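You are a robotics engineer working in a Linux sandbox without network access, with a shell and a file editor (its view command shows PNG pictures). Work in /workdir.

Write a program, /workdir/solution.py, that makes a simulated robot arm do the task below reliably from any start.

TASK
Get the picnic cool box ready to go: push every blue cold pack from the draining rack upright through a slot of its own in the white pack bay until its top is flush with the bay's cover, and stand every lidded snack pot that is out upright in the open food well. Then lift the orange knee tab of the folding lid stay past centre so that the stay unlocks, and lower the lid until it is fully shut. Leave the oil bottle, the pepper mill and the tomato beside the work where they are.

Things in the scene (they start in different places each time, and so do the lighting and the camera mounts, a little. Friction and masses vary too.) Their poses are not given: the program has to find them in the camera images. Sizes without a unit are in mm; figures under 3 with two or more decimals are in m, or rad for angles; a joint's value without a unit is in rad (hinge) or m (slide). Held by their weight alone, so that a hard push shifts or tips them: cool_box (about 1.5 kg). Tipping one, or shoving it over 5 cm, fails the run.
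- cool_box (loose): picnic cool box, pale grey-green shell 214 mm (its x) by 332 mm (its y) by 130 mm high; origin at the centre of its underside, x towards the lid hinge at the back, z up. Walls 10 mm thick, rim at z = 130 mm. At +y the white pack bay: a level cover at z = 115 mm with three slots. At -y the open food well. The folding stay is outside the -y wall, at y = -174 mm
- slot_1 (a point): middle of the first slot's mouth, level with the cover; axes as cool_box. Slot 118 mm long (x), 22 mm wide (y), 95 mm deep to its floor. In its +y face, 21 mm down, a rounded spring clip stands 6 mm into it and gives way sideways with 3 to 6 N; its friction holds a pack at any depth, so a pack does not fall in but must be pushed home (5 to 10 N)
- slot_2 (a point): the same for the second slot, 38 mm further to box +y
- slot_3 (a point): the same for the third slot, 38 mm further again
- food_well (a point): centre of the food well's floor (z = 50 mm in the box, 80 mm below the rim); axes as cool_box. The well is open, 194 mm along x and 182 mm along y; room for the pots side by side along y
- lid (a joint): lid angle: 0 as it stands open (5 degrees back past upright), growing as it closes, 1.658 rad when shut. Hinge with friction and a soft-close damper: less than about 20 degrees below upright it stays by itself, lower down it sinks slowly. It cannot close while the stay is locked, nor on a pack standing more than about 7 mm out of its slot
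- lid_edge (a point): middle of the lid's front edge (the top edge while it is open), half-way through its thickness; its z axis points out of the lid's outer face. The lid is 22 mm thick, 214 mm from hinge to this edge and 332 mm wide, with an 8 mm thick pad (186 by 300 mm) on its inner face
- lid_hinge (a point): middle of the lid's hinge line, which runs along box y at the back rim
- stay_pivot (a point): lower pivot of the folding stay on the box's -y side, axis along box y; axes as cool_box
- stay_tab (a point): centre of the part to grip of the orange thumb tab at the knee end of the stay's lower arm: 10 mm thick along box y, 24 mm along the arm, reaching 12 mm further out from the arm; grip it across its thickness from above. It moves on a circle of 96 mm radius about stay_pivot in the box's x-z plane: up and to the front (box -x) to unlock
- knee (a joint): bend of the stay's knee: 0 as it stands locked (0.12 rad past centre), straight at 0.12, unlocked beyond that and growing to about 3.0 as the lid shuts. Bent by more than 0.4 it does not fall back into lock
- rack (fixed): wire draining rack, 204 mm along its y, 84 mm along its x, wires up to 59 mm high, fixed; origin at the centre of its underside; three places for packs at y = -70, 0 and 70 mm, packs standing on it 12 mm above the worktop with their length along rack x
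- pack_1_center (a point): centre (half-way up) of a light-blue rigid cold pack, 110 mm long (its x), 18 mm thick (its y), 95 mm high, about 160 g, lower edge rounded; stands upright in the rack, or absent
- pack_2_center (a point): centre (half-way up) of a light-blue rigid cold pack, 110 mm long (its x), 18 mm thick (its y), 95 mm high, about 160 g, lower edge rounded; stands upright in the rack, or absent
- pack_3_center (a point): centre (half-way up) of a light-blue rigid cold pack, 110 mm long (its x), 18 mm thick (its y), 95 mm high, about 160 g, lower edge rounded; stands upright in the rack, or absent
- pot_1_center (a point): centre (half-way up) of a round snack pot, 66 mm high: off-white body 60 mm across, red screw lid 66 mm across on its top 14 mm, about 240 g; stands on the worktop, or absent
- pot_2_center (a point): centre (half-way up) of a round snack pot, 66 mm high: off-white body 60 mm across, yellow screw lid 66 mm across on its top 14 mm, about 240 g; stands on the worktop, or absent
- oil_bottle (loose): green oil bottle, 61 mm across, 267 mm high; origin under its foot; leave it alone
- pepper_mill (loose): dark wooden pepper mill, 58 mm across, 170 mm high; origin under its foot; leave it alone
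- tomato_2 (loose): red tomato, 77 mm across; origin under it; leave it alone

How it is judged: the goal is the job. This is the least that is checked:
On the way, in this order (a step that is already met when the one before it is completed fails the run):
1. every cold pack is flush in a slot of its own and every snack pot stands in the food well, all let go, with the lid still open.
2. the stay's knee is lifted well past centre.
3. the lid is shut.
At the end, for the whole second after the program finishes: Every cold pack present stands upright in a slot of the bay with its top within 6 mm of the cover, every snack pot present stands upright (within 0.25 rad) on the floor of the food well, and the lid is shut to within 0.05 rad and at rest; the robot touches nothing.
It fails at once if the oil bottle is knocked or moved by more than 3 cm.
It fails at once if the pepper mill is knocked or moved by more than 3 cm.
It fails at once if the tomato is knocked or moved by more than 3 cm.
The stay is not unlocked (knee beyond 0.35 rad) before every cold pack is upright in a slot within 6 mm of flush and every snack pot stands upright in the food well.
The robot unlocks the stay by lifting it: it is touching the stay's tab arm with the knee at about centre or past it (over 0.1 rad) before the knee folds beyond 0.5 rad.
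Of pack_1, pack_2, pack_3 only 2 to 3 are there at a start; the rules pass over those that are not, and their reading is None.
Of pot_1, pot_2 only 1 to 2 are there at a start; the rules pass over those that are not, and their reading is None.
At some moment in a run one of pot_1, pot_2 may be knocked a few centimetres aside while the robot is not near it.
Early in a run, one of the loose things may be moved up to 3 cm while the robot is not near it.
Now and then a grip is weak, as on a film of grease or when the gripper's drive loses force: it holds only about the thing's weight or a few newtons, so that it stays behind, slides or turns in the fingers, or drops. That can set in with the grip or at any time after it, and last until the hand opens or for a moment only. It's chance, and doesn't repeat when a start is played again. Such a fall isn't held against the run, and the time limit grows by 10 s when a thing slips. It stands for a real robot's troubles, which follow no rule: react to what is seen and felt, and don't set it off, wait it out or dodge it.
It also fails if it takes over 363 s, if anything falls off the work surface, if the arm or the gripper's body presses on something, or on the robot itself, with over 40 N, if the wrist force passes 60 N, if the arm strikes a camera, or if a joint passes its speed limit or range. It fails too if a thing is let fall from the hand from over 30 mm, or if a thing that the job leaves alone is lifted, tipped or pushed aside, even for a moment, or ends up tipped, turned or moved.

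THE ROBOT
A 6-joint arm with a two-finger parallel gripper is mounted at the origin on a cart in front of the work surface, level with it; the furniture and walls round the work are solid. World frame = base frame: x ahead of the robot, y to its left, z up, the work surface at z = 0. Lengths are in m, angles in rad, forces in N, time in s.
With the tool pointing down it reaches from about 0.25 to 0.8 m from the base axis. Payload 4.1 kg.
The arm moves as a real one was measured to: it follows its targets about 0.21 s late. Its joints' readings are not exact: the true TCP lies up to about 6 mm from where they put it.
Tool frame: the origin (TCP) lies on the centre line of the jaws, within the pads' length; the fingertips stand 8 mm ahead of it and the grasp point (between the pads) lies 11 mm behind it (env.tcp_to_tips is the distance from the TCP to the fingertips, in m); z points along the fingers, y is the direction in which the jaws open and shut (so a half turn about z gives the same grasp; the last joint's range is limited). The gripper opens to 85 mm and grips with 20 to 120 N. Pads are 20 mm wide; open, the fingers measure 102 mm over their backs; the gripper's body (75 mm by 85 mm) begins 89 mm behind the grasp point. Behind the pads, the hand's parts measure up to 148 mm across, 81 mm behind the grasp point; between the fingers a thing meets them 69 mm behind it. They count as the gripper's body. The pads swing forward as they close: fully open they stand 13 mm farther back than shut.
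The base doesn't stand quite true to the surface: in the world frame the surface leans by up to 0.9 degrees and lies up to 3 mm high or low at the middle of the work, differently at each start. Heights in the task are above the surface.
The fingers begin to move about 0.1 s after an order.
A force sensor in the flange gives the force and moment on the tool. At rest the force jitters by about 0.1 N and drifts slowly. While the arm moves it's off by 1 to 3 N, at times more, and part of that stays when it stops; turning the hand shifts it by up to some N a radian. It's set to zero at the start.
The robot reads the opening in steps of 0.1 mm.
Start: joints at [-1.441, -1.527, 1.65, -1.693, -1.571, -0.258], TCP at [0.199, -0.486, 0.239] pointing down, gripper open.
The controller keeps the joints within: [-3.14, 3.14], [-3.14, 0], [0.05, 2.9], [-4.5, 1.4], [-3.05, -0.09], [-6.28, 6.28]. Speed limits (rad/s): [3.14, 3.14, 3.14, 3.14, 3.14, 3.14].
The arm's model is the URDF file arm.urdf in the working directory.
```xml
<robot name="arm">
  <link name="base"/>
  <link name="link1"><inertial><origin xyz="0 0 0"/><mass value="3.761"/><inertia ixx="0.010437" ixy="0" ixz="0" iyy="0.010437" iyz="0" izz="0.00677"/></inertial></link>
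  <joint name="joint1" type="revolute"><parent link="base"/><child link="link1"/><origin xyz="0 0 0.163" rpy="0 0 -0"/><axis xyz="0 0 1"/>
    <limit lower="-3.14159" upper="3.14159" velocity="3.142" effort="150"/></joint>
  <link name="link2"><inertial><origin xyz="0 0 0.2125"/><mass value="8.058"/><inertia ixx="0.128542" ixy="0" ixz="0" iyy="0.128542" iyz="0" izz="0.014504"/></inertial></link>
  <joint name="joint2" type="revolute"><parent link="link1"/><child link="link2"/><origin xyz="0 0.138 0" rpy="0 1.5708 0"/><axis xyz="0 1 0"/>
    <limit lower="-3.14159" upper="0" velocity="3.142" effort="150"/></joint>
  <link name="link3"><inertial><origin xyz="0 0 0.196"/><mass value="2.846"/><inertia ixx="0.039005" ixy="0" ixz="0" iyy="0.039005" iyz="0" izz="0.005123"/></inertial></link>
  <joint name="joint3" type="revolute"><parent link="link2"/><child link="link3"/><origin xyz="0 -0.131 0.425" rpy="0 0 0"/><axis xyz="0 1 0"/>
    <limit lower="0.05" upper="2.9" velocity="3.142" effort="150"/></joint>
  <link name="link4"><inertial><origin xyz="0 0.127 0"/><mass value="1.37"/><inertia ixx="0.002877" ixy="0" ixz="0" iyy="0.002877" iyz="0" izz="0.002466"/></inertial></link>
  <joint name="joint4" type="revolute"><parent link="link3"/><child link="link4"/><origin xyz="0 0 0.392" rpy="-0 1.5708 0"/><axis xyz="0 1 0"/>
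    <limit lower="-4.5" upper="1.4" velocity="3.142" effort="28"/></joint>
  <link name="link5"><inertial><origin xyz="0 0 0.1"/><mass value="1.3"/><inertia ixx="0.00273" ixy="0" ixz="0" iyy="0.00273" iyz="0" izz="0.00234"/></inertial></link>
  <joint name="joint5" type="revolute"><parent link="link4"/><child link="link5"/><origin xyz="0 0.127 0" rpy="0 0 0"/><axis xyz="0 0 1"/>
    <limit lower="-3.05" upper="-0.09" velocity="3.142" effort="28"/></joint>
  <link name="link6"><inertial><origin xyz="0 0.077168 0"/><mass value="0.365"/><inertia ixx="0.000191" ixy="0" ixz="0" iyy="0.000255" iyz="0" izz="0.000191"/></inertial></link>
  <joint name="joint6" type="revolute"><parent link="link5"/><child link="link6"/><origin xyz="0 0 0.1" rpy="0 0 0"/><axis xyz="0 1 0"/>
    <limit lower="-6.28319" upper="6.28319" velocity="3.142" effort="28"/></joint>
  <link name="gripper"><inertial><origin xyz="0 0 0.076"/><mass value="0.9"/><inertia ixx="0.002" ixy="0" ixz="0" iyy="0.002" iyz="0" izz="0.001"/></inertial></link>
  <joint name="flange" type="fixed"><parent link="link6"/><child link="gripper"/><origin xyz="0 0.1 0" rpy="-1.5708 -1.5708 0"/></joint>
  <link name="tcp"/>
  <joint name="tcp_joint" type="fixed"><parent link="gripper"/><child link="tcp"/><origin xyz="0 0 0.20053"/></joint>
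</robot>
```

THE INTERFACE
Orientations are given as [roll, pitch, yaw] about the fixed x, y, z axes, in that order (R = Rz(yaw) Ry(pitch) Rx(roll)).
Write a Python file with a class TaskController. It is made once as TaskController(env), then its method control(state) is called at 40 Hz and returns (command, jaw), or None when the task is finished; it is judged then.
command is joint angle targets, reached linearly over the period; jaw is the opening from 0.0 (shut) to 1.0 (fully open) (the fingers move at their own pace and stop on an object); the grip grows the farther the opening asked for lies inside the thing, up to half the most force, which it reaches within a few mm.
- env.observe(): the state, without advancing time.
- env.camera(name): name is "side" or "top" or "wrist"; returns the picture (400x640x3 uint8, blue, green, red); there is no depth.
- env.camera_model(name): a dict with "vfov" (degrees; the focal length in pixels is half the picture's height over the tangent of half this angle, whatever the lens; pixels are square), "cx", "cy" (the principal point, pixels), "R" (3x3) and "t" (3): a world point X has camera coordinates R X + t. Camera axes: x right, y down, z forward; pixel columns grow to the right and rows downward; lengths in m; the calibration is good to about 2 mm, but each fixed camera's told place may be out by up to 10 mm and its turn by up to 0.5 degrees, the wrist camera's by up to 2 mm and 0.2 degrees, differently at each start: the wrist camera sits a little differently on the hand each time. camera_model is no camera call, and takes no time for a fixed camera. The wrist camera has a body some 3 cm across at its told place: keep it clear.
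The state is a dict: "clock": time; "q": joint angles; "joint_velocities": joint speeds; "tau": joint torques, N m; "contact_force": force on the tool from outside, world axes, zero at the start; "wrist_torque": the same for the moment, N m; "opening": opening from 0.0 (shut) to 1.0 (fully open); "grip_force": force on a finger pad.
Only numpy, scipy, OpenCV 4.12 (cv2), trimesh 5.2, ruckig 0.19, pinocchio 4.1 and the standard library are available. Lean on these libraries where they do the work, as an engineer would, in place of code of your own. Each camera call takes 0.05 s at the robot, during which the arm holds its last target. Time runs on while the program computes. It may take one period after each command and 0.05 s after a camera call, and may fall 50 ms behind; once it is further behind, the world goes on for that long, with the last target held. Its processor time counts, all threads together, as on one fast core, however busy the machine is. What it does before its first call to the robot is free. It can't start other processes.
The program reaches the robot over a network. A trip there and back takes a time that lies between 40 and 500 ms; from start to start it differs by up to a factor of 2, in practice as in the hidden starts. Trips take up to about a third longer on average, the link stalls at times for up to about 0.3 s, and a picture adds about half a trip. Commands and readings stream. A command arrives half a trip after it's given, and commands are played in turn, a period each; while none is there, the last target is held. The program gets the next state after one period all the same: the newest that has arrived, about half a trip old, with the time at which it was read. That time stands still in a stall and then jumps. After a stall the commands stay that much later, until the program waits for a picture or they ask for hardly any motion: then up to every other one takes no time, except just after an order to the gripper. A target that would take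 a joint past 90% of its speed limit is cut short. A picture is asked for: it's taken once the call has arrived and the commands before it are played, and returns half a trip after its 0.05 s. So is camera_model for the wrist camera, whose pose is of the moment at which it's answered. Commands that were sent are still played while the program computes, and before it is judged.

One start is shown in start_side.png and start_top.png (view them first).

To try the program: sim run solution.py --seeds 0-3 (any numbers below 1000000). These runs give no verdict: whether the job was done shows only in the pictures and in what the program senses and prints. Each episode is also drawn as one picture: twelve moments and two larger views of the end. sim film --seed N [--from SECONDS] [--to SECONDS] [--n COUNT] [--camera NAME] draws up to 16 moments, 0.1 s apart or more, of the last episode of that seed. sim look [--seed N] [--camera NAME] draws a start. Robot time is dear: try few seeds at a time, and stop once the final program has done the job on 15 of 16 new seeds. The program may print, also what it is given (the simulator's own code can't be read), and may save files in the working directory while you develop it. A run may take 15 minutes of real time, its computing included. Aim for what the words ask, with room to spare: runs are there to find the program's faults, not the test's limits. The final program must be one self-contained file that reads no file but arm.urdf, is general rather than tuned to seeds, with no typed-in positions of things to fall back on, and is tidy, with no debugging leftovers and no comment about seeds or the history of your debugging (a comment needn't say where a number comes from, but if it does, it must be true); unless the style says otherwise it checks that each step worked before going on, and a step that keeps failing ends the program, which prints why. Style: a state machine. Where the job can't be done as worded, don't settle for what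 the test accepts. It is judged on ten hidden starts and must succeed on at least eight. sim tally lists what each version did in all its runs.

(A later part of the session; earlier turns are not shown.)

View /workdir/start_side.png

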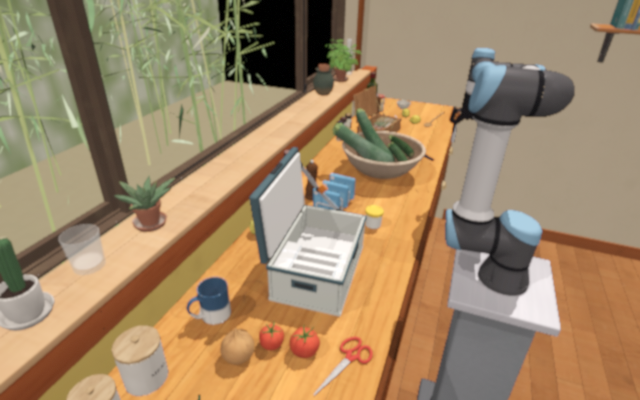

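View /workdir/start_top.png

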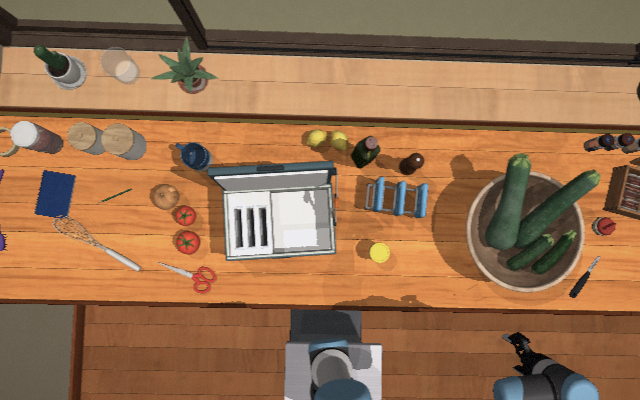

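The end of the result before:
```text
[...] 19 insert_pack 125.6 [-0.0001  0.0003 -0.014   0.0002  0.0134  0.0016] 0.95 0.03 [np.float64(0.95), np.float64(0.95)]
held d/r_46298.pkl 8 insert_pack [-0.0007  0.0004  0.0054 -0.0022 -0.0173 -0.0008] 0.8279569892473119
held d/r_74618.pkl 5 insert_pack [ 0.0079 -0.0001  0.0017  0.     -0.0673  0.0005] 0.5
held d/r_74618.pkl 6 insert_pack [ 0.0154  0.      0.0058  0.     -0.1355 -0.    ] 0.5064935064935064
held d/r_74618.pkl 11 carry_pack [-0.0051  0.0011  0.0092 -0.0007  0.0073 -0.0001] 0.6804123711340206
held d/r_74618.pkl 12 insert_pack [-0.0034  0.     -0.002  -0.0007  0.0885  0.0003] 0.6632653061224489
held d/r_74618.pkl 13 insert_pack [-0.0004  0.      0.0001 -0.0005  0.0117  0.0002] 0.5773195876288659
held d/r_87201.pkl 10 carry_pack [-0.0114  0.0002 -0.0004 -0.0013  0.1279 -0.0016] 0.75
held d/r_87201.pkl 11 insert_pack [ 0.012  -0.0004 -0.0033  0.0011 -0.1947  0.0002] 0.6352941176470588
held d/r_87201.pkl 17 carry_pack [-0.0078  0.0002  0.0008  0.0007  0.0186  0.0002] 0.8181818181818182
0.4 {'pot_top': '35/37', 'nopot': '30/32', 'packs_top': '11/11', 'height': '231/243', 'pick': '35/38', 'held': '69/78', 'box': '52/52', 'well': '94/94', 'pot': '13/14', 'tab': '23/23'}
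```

```bash
cd /workdir && time sim run solution.py --seeds 3000-3007 2>&1 | tee f1.log
```

```text
seed 3000: ran (197.44 s, 4.37 s of it while the program computed)
  peaks (forces smoothed over 0.04 s; joint_speed as a share of its limit): {'wrist_N': 25.45, 'joint_speed': 0.47}
  printed:
    96.9 s, carry_pack: the pack has slipped out of the fingers
    The cool box is packed and shut.
seed 3001: ran (192.92 s, 3.67 s of it while the program computed)
  peaks (forces smoothed over 0.04 s; joint_speed as a share of its limit): {'wrist_N': 23.17, 'joint_speed': 0.48}
  printed:
    The cool box is packed and shut.
seed 3002: ran (156.54 s, 2.42 s of it while the program computed)
  peaks (forces smoothed over 0.04 s; joint_speed as a share of its limit): {'wrist_N': 27.54, 'joint_speed': 0.47}
  printed:
    The cool box is packed and shut.
seed 3003: ran (221.02 s, 3.15 s of it while the program computed)
  peaks (forces smoothed over 0.04 s; joint_speed as a share of its limit): {'wrist_N': 26.35, 'joint_speed': 0.48}
  printed:
    The cool box is packed and shut.
seed 3004: ran (151.51 s, 2.35 s of it while the program computed)
  peaks (forces smoothed over 0.04 s; joint_speed as a share of its limit): {'wrist_N': 22.13, 'joint_speed': 0.48}
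  printed:
    The cool box is packed and shut.
seed 3005: ran (180.22 s, 3.12 s of it while the program computed)
  peaks (forces smoothed over 0.04 s; joint_speed as a share of its limit): {'wrist_N': 28.32, 'joint_speed': 0.48}
  printed:
    The cool box is packed and shut.
seed 3006: ran (211.35 s, 3.1 s of it while the program computed)
  peaks (forces smoothed over 0.04 s; joint_speed as a share of its limit): {'wrist_N': 25.68, 'joint_speed': 0.46}
  printed:
    The cool box is packed and shut.
seed 3007: ran (159.55 s, 2.88 s of it while the program computed)
  peaks (forces smoothed over 0.04 s; joint_speed as a share of its limit): {'wrist_N': 25.53, 'joint_speed': 0.48}
  printed:
    The cool box is packed and shut.
seed 3000 drawn, picture: /workdir/pics/film_37_3000.png
seed 3001 drawn, picture: /workdir/pics/film_37_3001.png
seed 3002 drawn, picture: /workdir/pics/film_37_3002.png
seed 3003 drawn, picture: /workdir/pics/film_37_3003.png
seed 3004 drawn, picture: /workdir/pics/film_37_3004.png
seed 3005 drawn, picture: /workdir/pics/film_37_3005.png
seed 3006 drawn, picture: /workdir/pics/film_37_3006.png
seed 3007 drawn, picture: /workdir/pics/film_37_3007.png
8 run

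real	10m24.462s
user	0m0.034s
sys	0m0.008s
```

View /workdir/pics/film_37_3000.png

View /workdir/pics/film_37_3003.png

```bash
cd /workdir && sim tally | tail -3
```

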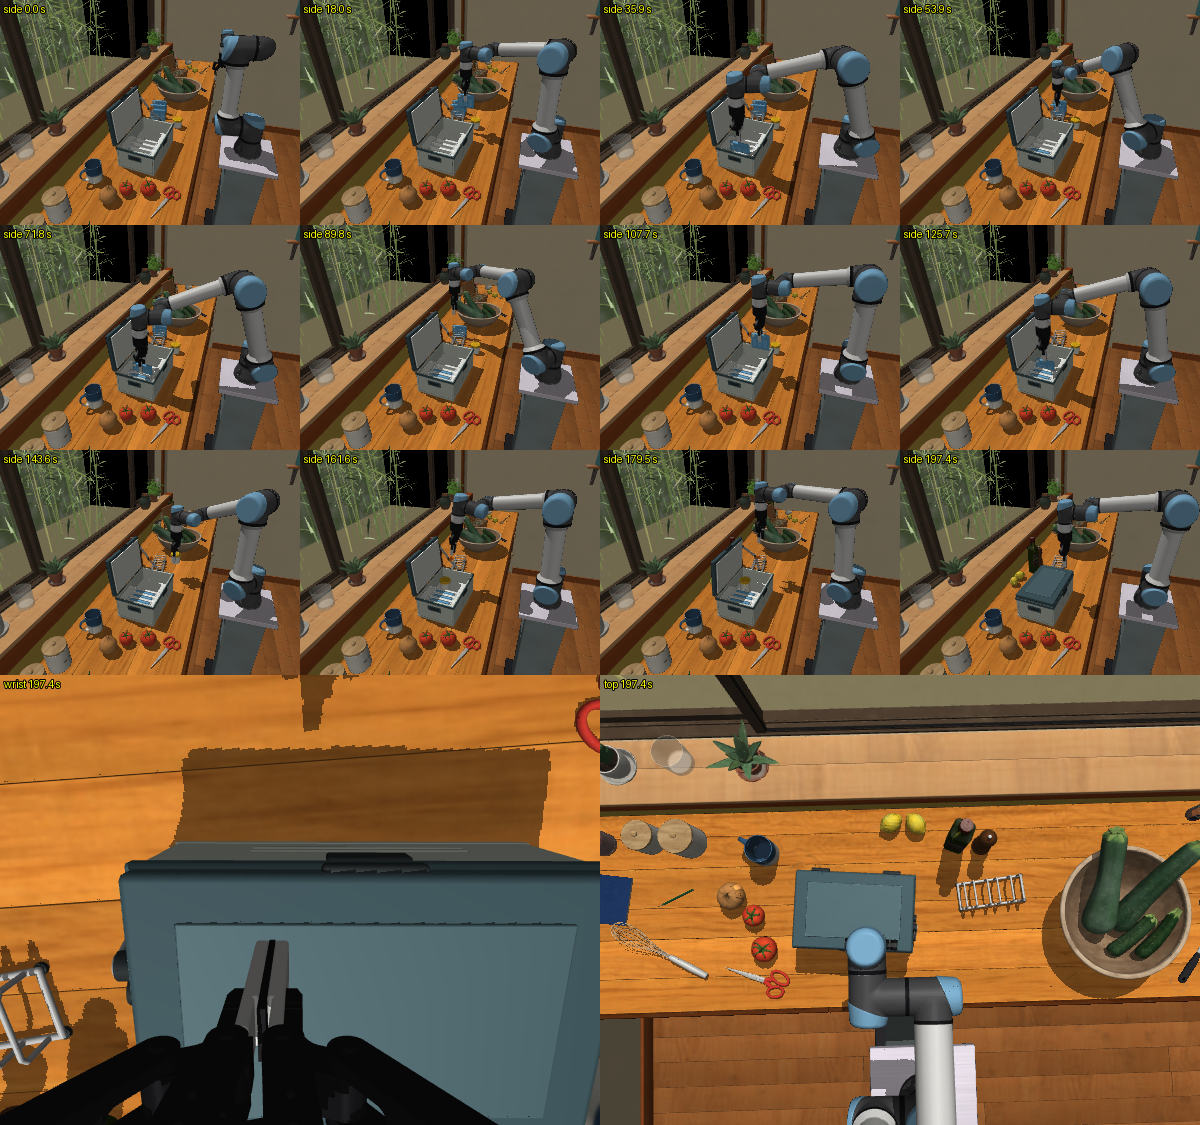

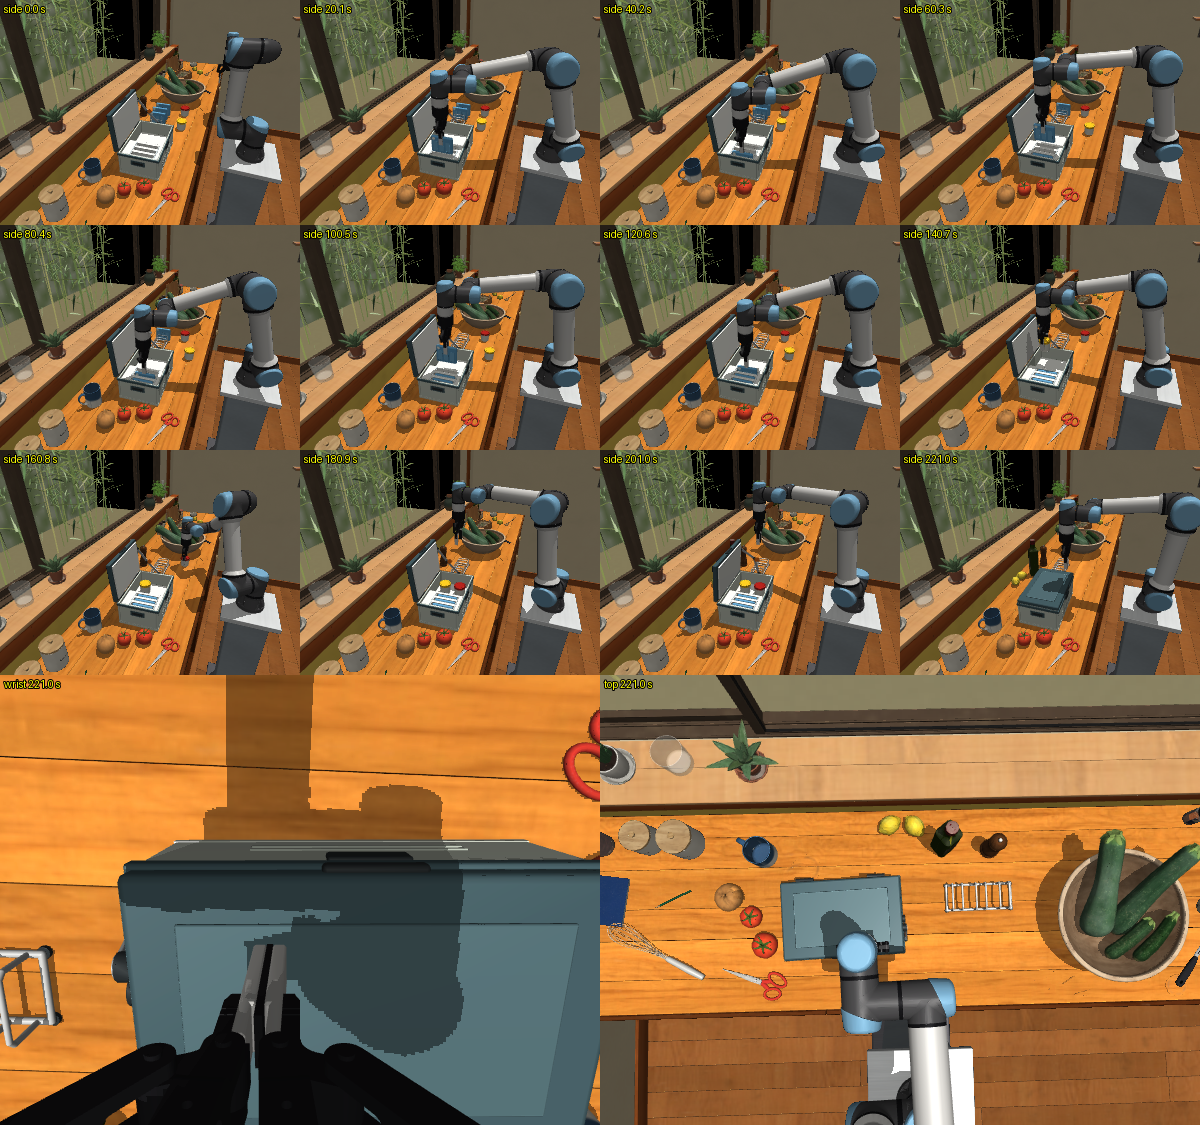

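```text
version 11, dev.py: 2 runs, on seeds 305,2000; peak wrist force 25 N, highest fall 0 mm, largest shift of a thing to be left alone 1 mm
version 12, devA.py: 1 runs, on seeds 301; peak wrist force 27 N, highest fall 10 mm, largest shift of a thing to be left alone 0 mm
version 13, solution.py as it stands: 8 runs, on seeds 3000-3007; peak wrist force 28 N, highest fall 0 mm, largest shift of a thing to be left alone 1 mm
```

```bash
cd /workdir && time sim run solution.py --seeds 3008-3015 2>&1 | tee f2.log; sim tally | tail -1
```

```text
seed 3008: ran (172.59 s, 2.34 s of it while the program computed)
  peaks (forces smoothed over 0.04 s; joint_speed as a share of its limit): {'wrist_N': 23.37, 'joint_speed': 0.48}
  printed:
    The cool box is packed and shut.
seed 3009: ran (174.17 s, 2.09 s of it while the program computed)
  peaks (forces smoothed over 0.04 s; joint_speed as a share of its limit): {'wrist_N': 25.39, 'joint_speed': 0.46}
  printed:
    The cool box is packed and shut.
seed 3010: ran (216.48 s, 2.13 s of it while the program computed)
  peaks (forces smoothed over 0.04 s; joint_speed as a share of its limit): {'wrist_N': 23.51, 'joint_speed': 0.47}
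  printed:
    The cool box is packed and shut.
seed 3011: ran (157.37 s, 2.41 s of it while the program computed)
  peaks (forces smoothed over 0.04 s; joint_speed as a share of its limit): {'wrist_N': 26.3, 'joint_speed': 0.47}
  printed:
    The cool box is packed and shut.
seed 3012: ran (192.32 s, 4.24 s of it while the program computed)
  peaks (forces smoothed over 0.04 s; joint_speed as a share of its limit): {'wrist_N': 22.69, 'joint_speed': 0.46}
  printed:
    The cool box is packed and shut.
seed 3013: ran (214.11 s, 3.27 s of it while the program computed)
  peaks (forces smoothed over 0.04 s; joint_speed as a share of its limit): {'wrist_N': 23.8, 'joint_speed': 0.47}
  printed:
    The cool box is packed and shut.
seed 3014: ran (150.69 s, 3.25 s of it while the program computed)
  peaks (forces smoothed over 0.04 s; joint_speed as a share of its limit): {'wrist_N': 21.12, 'joint_speed': 0.48}
  printed:
    The cool box is packed and shut.
seed 3015: ran (170.14 s, 1.81 s of it while the program computed)
  peaks (forces smoothed over 0.04 s; joint_speed as a share of its limit): {'wrist_N': 27.16, 'joint_speed': 0.47}
  printed:
    The cool box is packed and shut.
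seed 3008 drawn, picture: /workdir/pics/film_45_3008.png
seed 3009 drawn, picture: /workdir/pics/film_45_3009.png
seed 3010 drawn, picture: /workdir/pics/film_45_3010.png
seed 3011 drawn, picture: /workdir/pics/film_45_3011.png
seed 3012 drawn, picture: /workdir/pics/film_45_3012.png
seed 3013 drawn, picture: /workdir/pics/film_45_3013.png
seed 3014 drawn, picture: /workdir/pics/film_45_3014.png
seed 3015 drawn, picture: /workdir/pics/film_45_3015.png
8 run
version 13, solution.py as it stands: 16 runs, on seeds 3000-3015; peak wrist force 28 N, highest fall 0 mm, largest shift of a thing to be left alone 1 mm

real	9m57.929s
user	0m0.028s
sys	0m0.011s
```

```bash
cd /workdir && python - <<'E'
import cv2,glob,numpy as np
for k,b in enumerate((37,45)):
    T=[]
    for f in sorted(glob.glob(f'pics/film_{b}_30*.png')):
        I=cv2.imread(f)
        a=cv2.resize(I[450+80:450+190,300+95:300+205],(330,330),interpolation=cv2.INTER_CUBIC)
        e=cv2.resize(I[790:1030,700:1080],(522,330))
        o=np.hstack([a,e]);cv2.putText(o,f[-8:-4],(5,25),0,.8,(0,255,0),2);T.append(o)
    cv2.imwrite(f'm{k}.png',np.vstack([np.hstack(T[i:i+2]) for i in range(0,8,2)]))
E
awk 'length>120' solution.py | wc -l; grep -n -i -E 'seed|debug|open\(' solution.py
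```

View /workdir/m0.png

View /workdir/m1.png

```text
0
```

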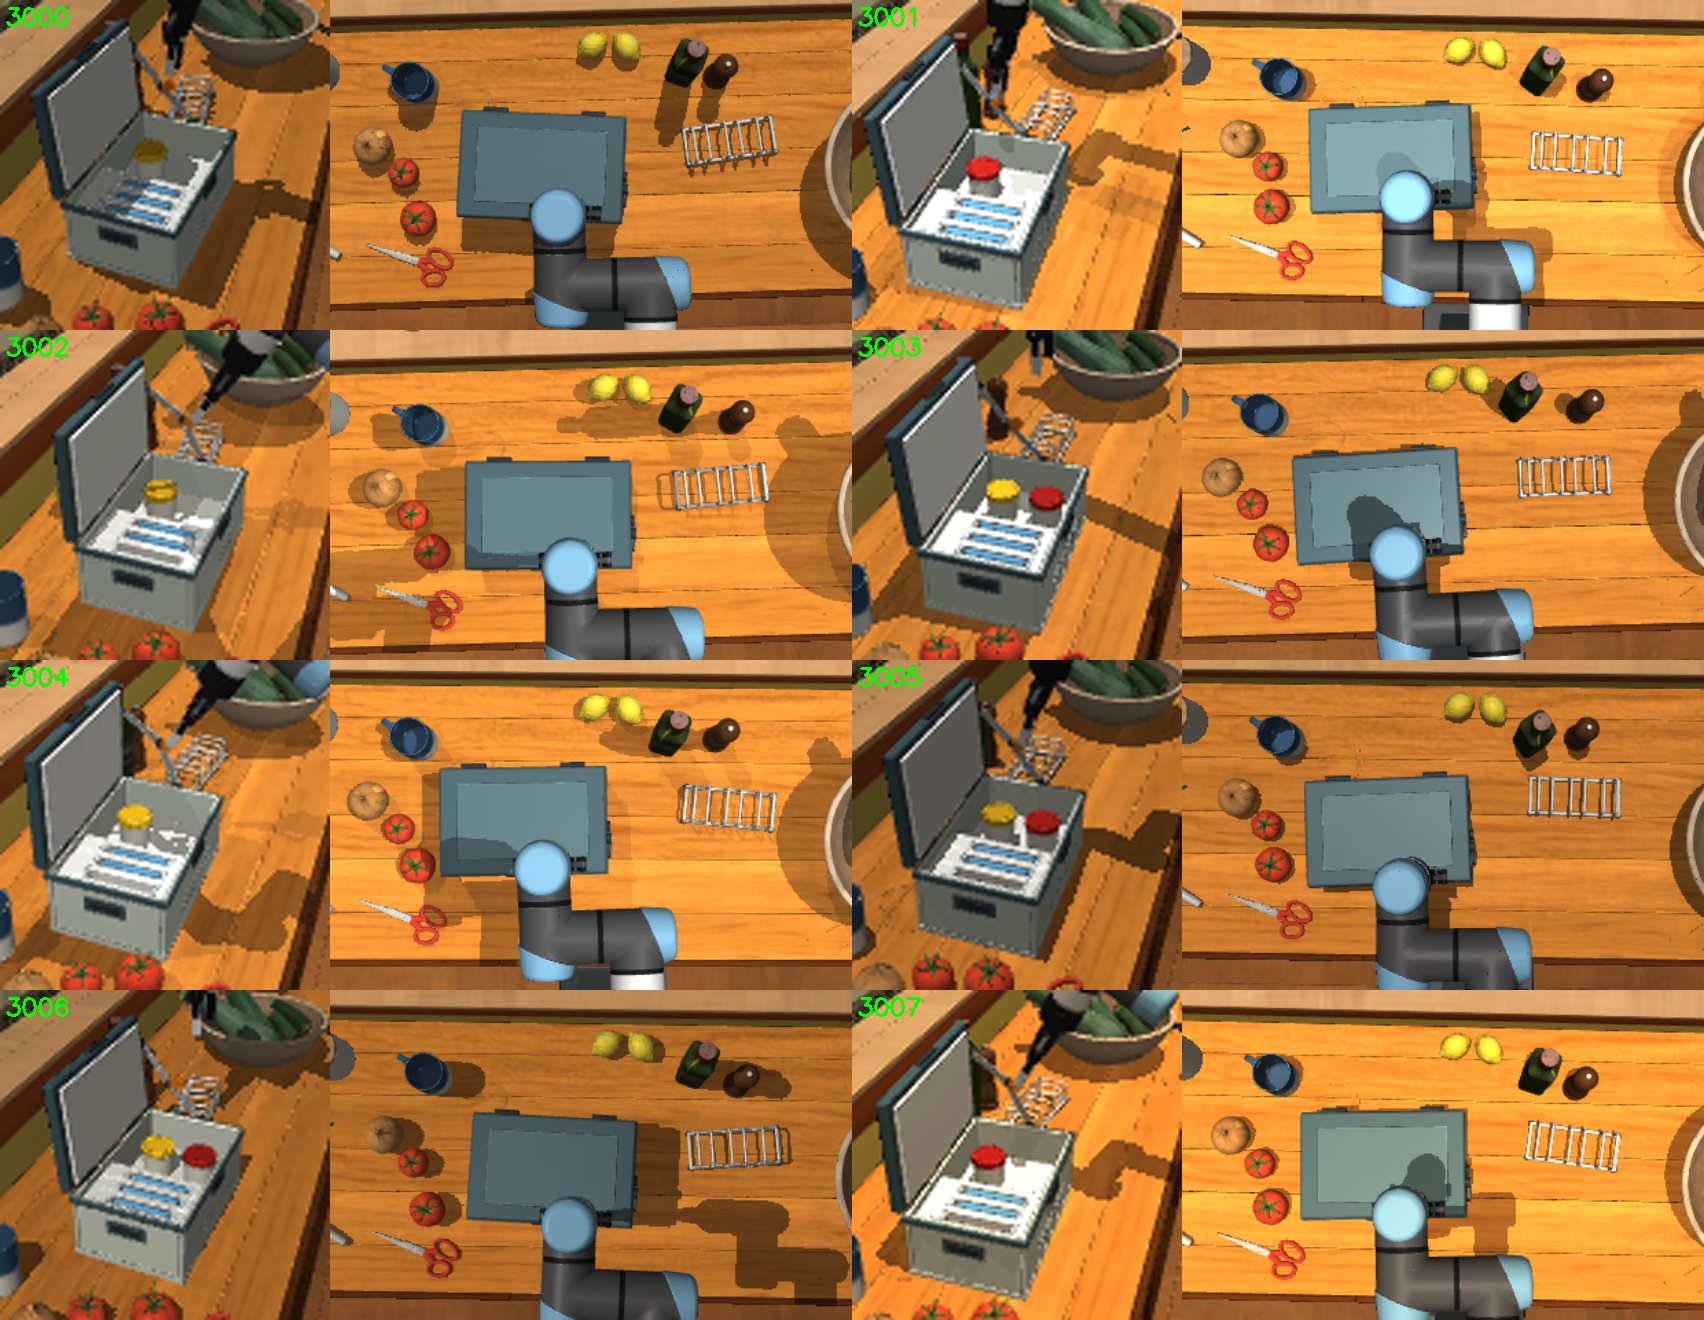

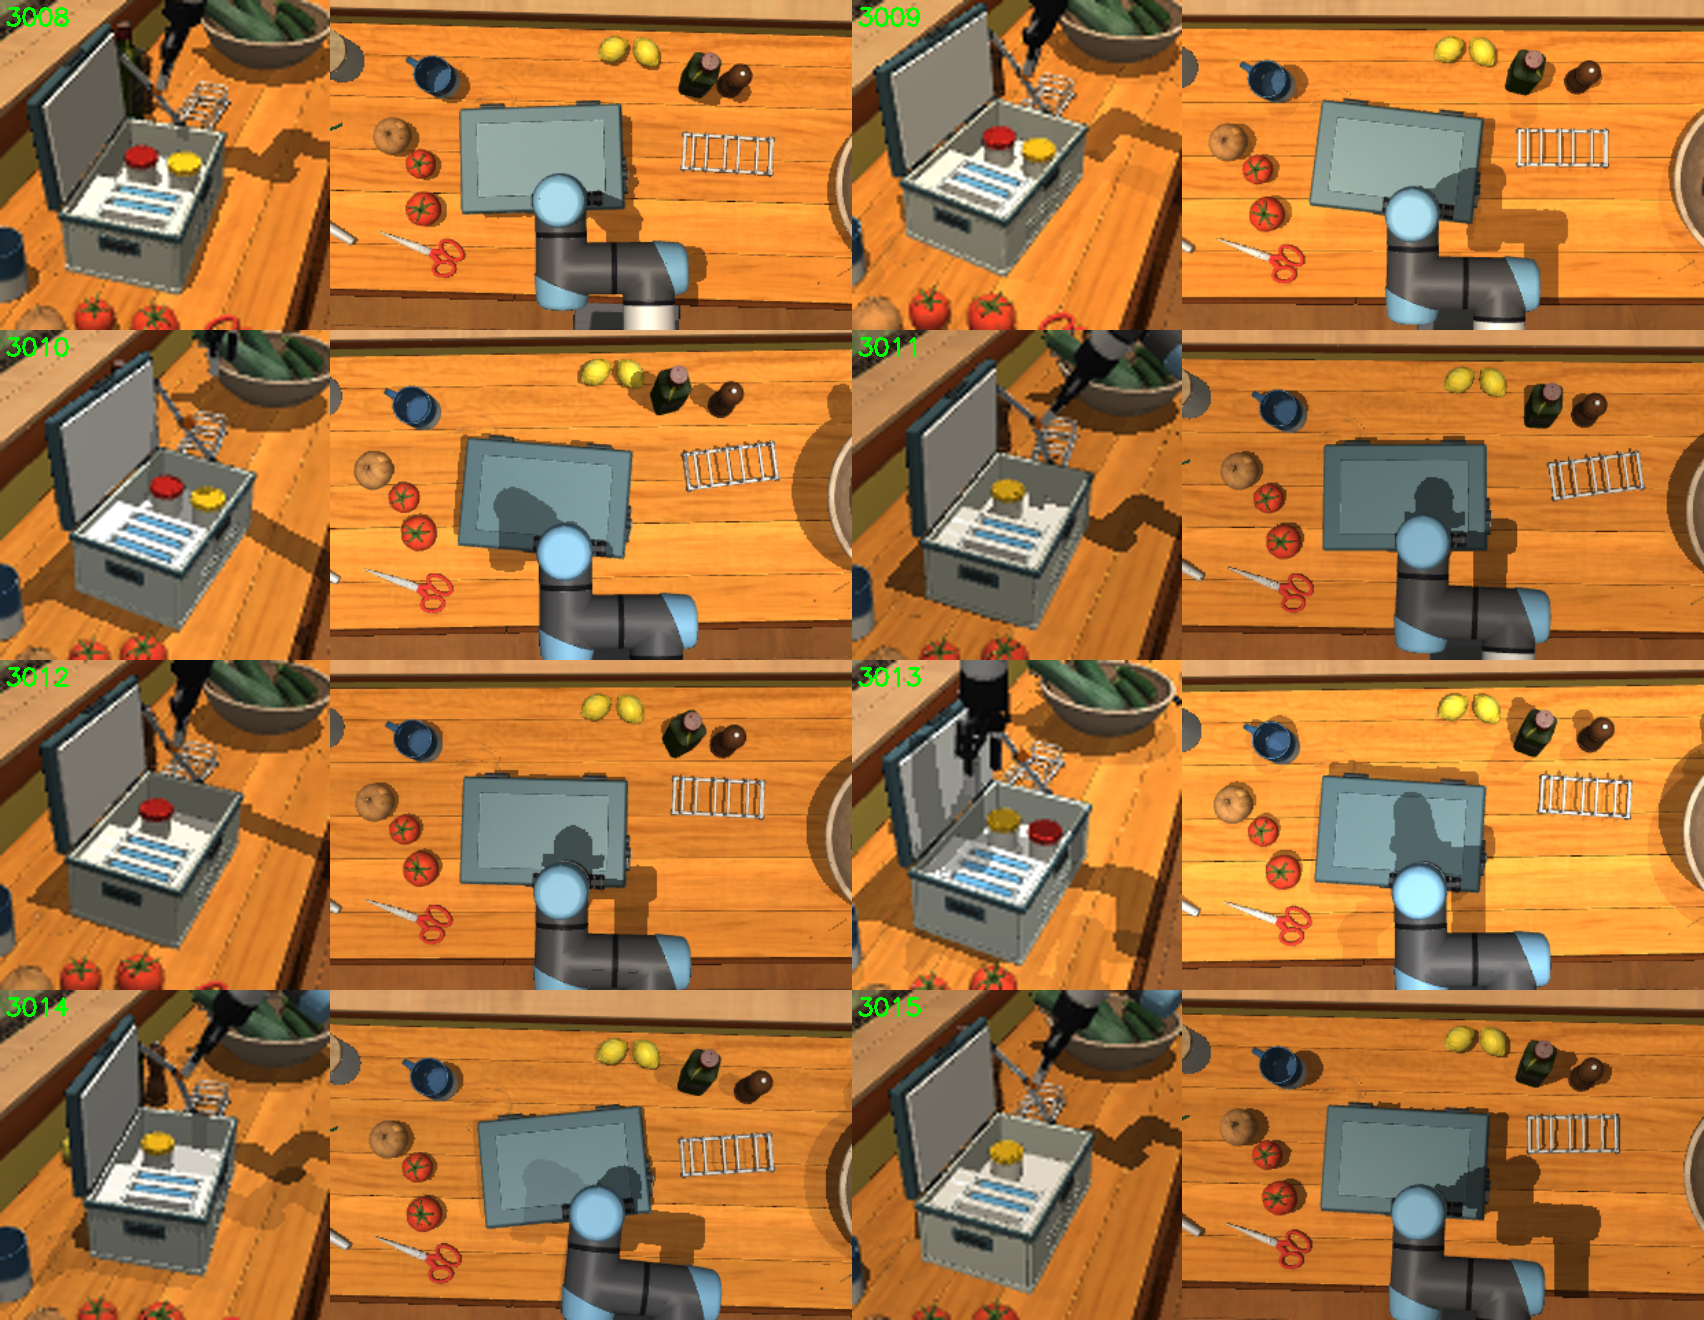

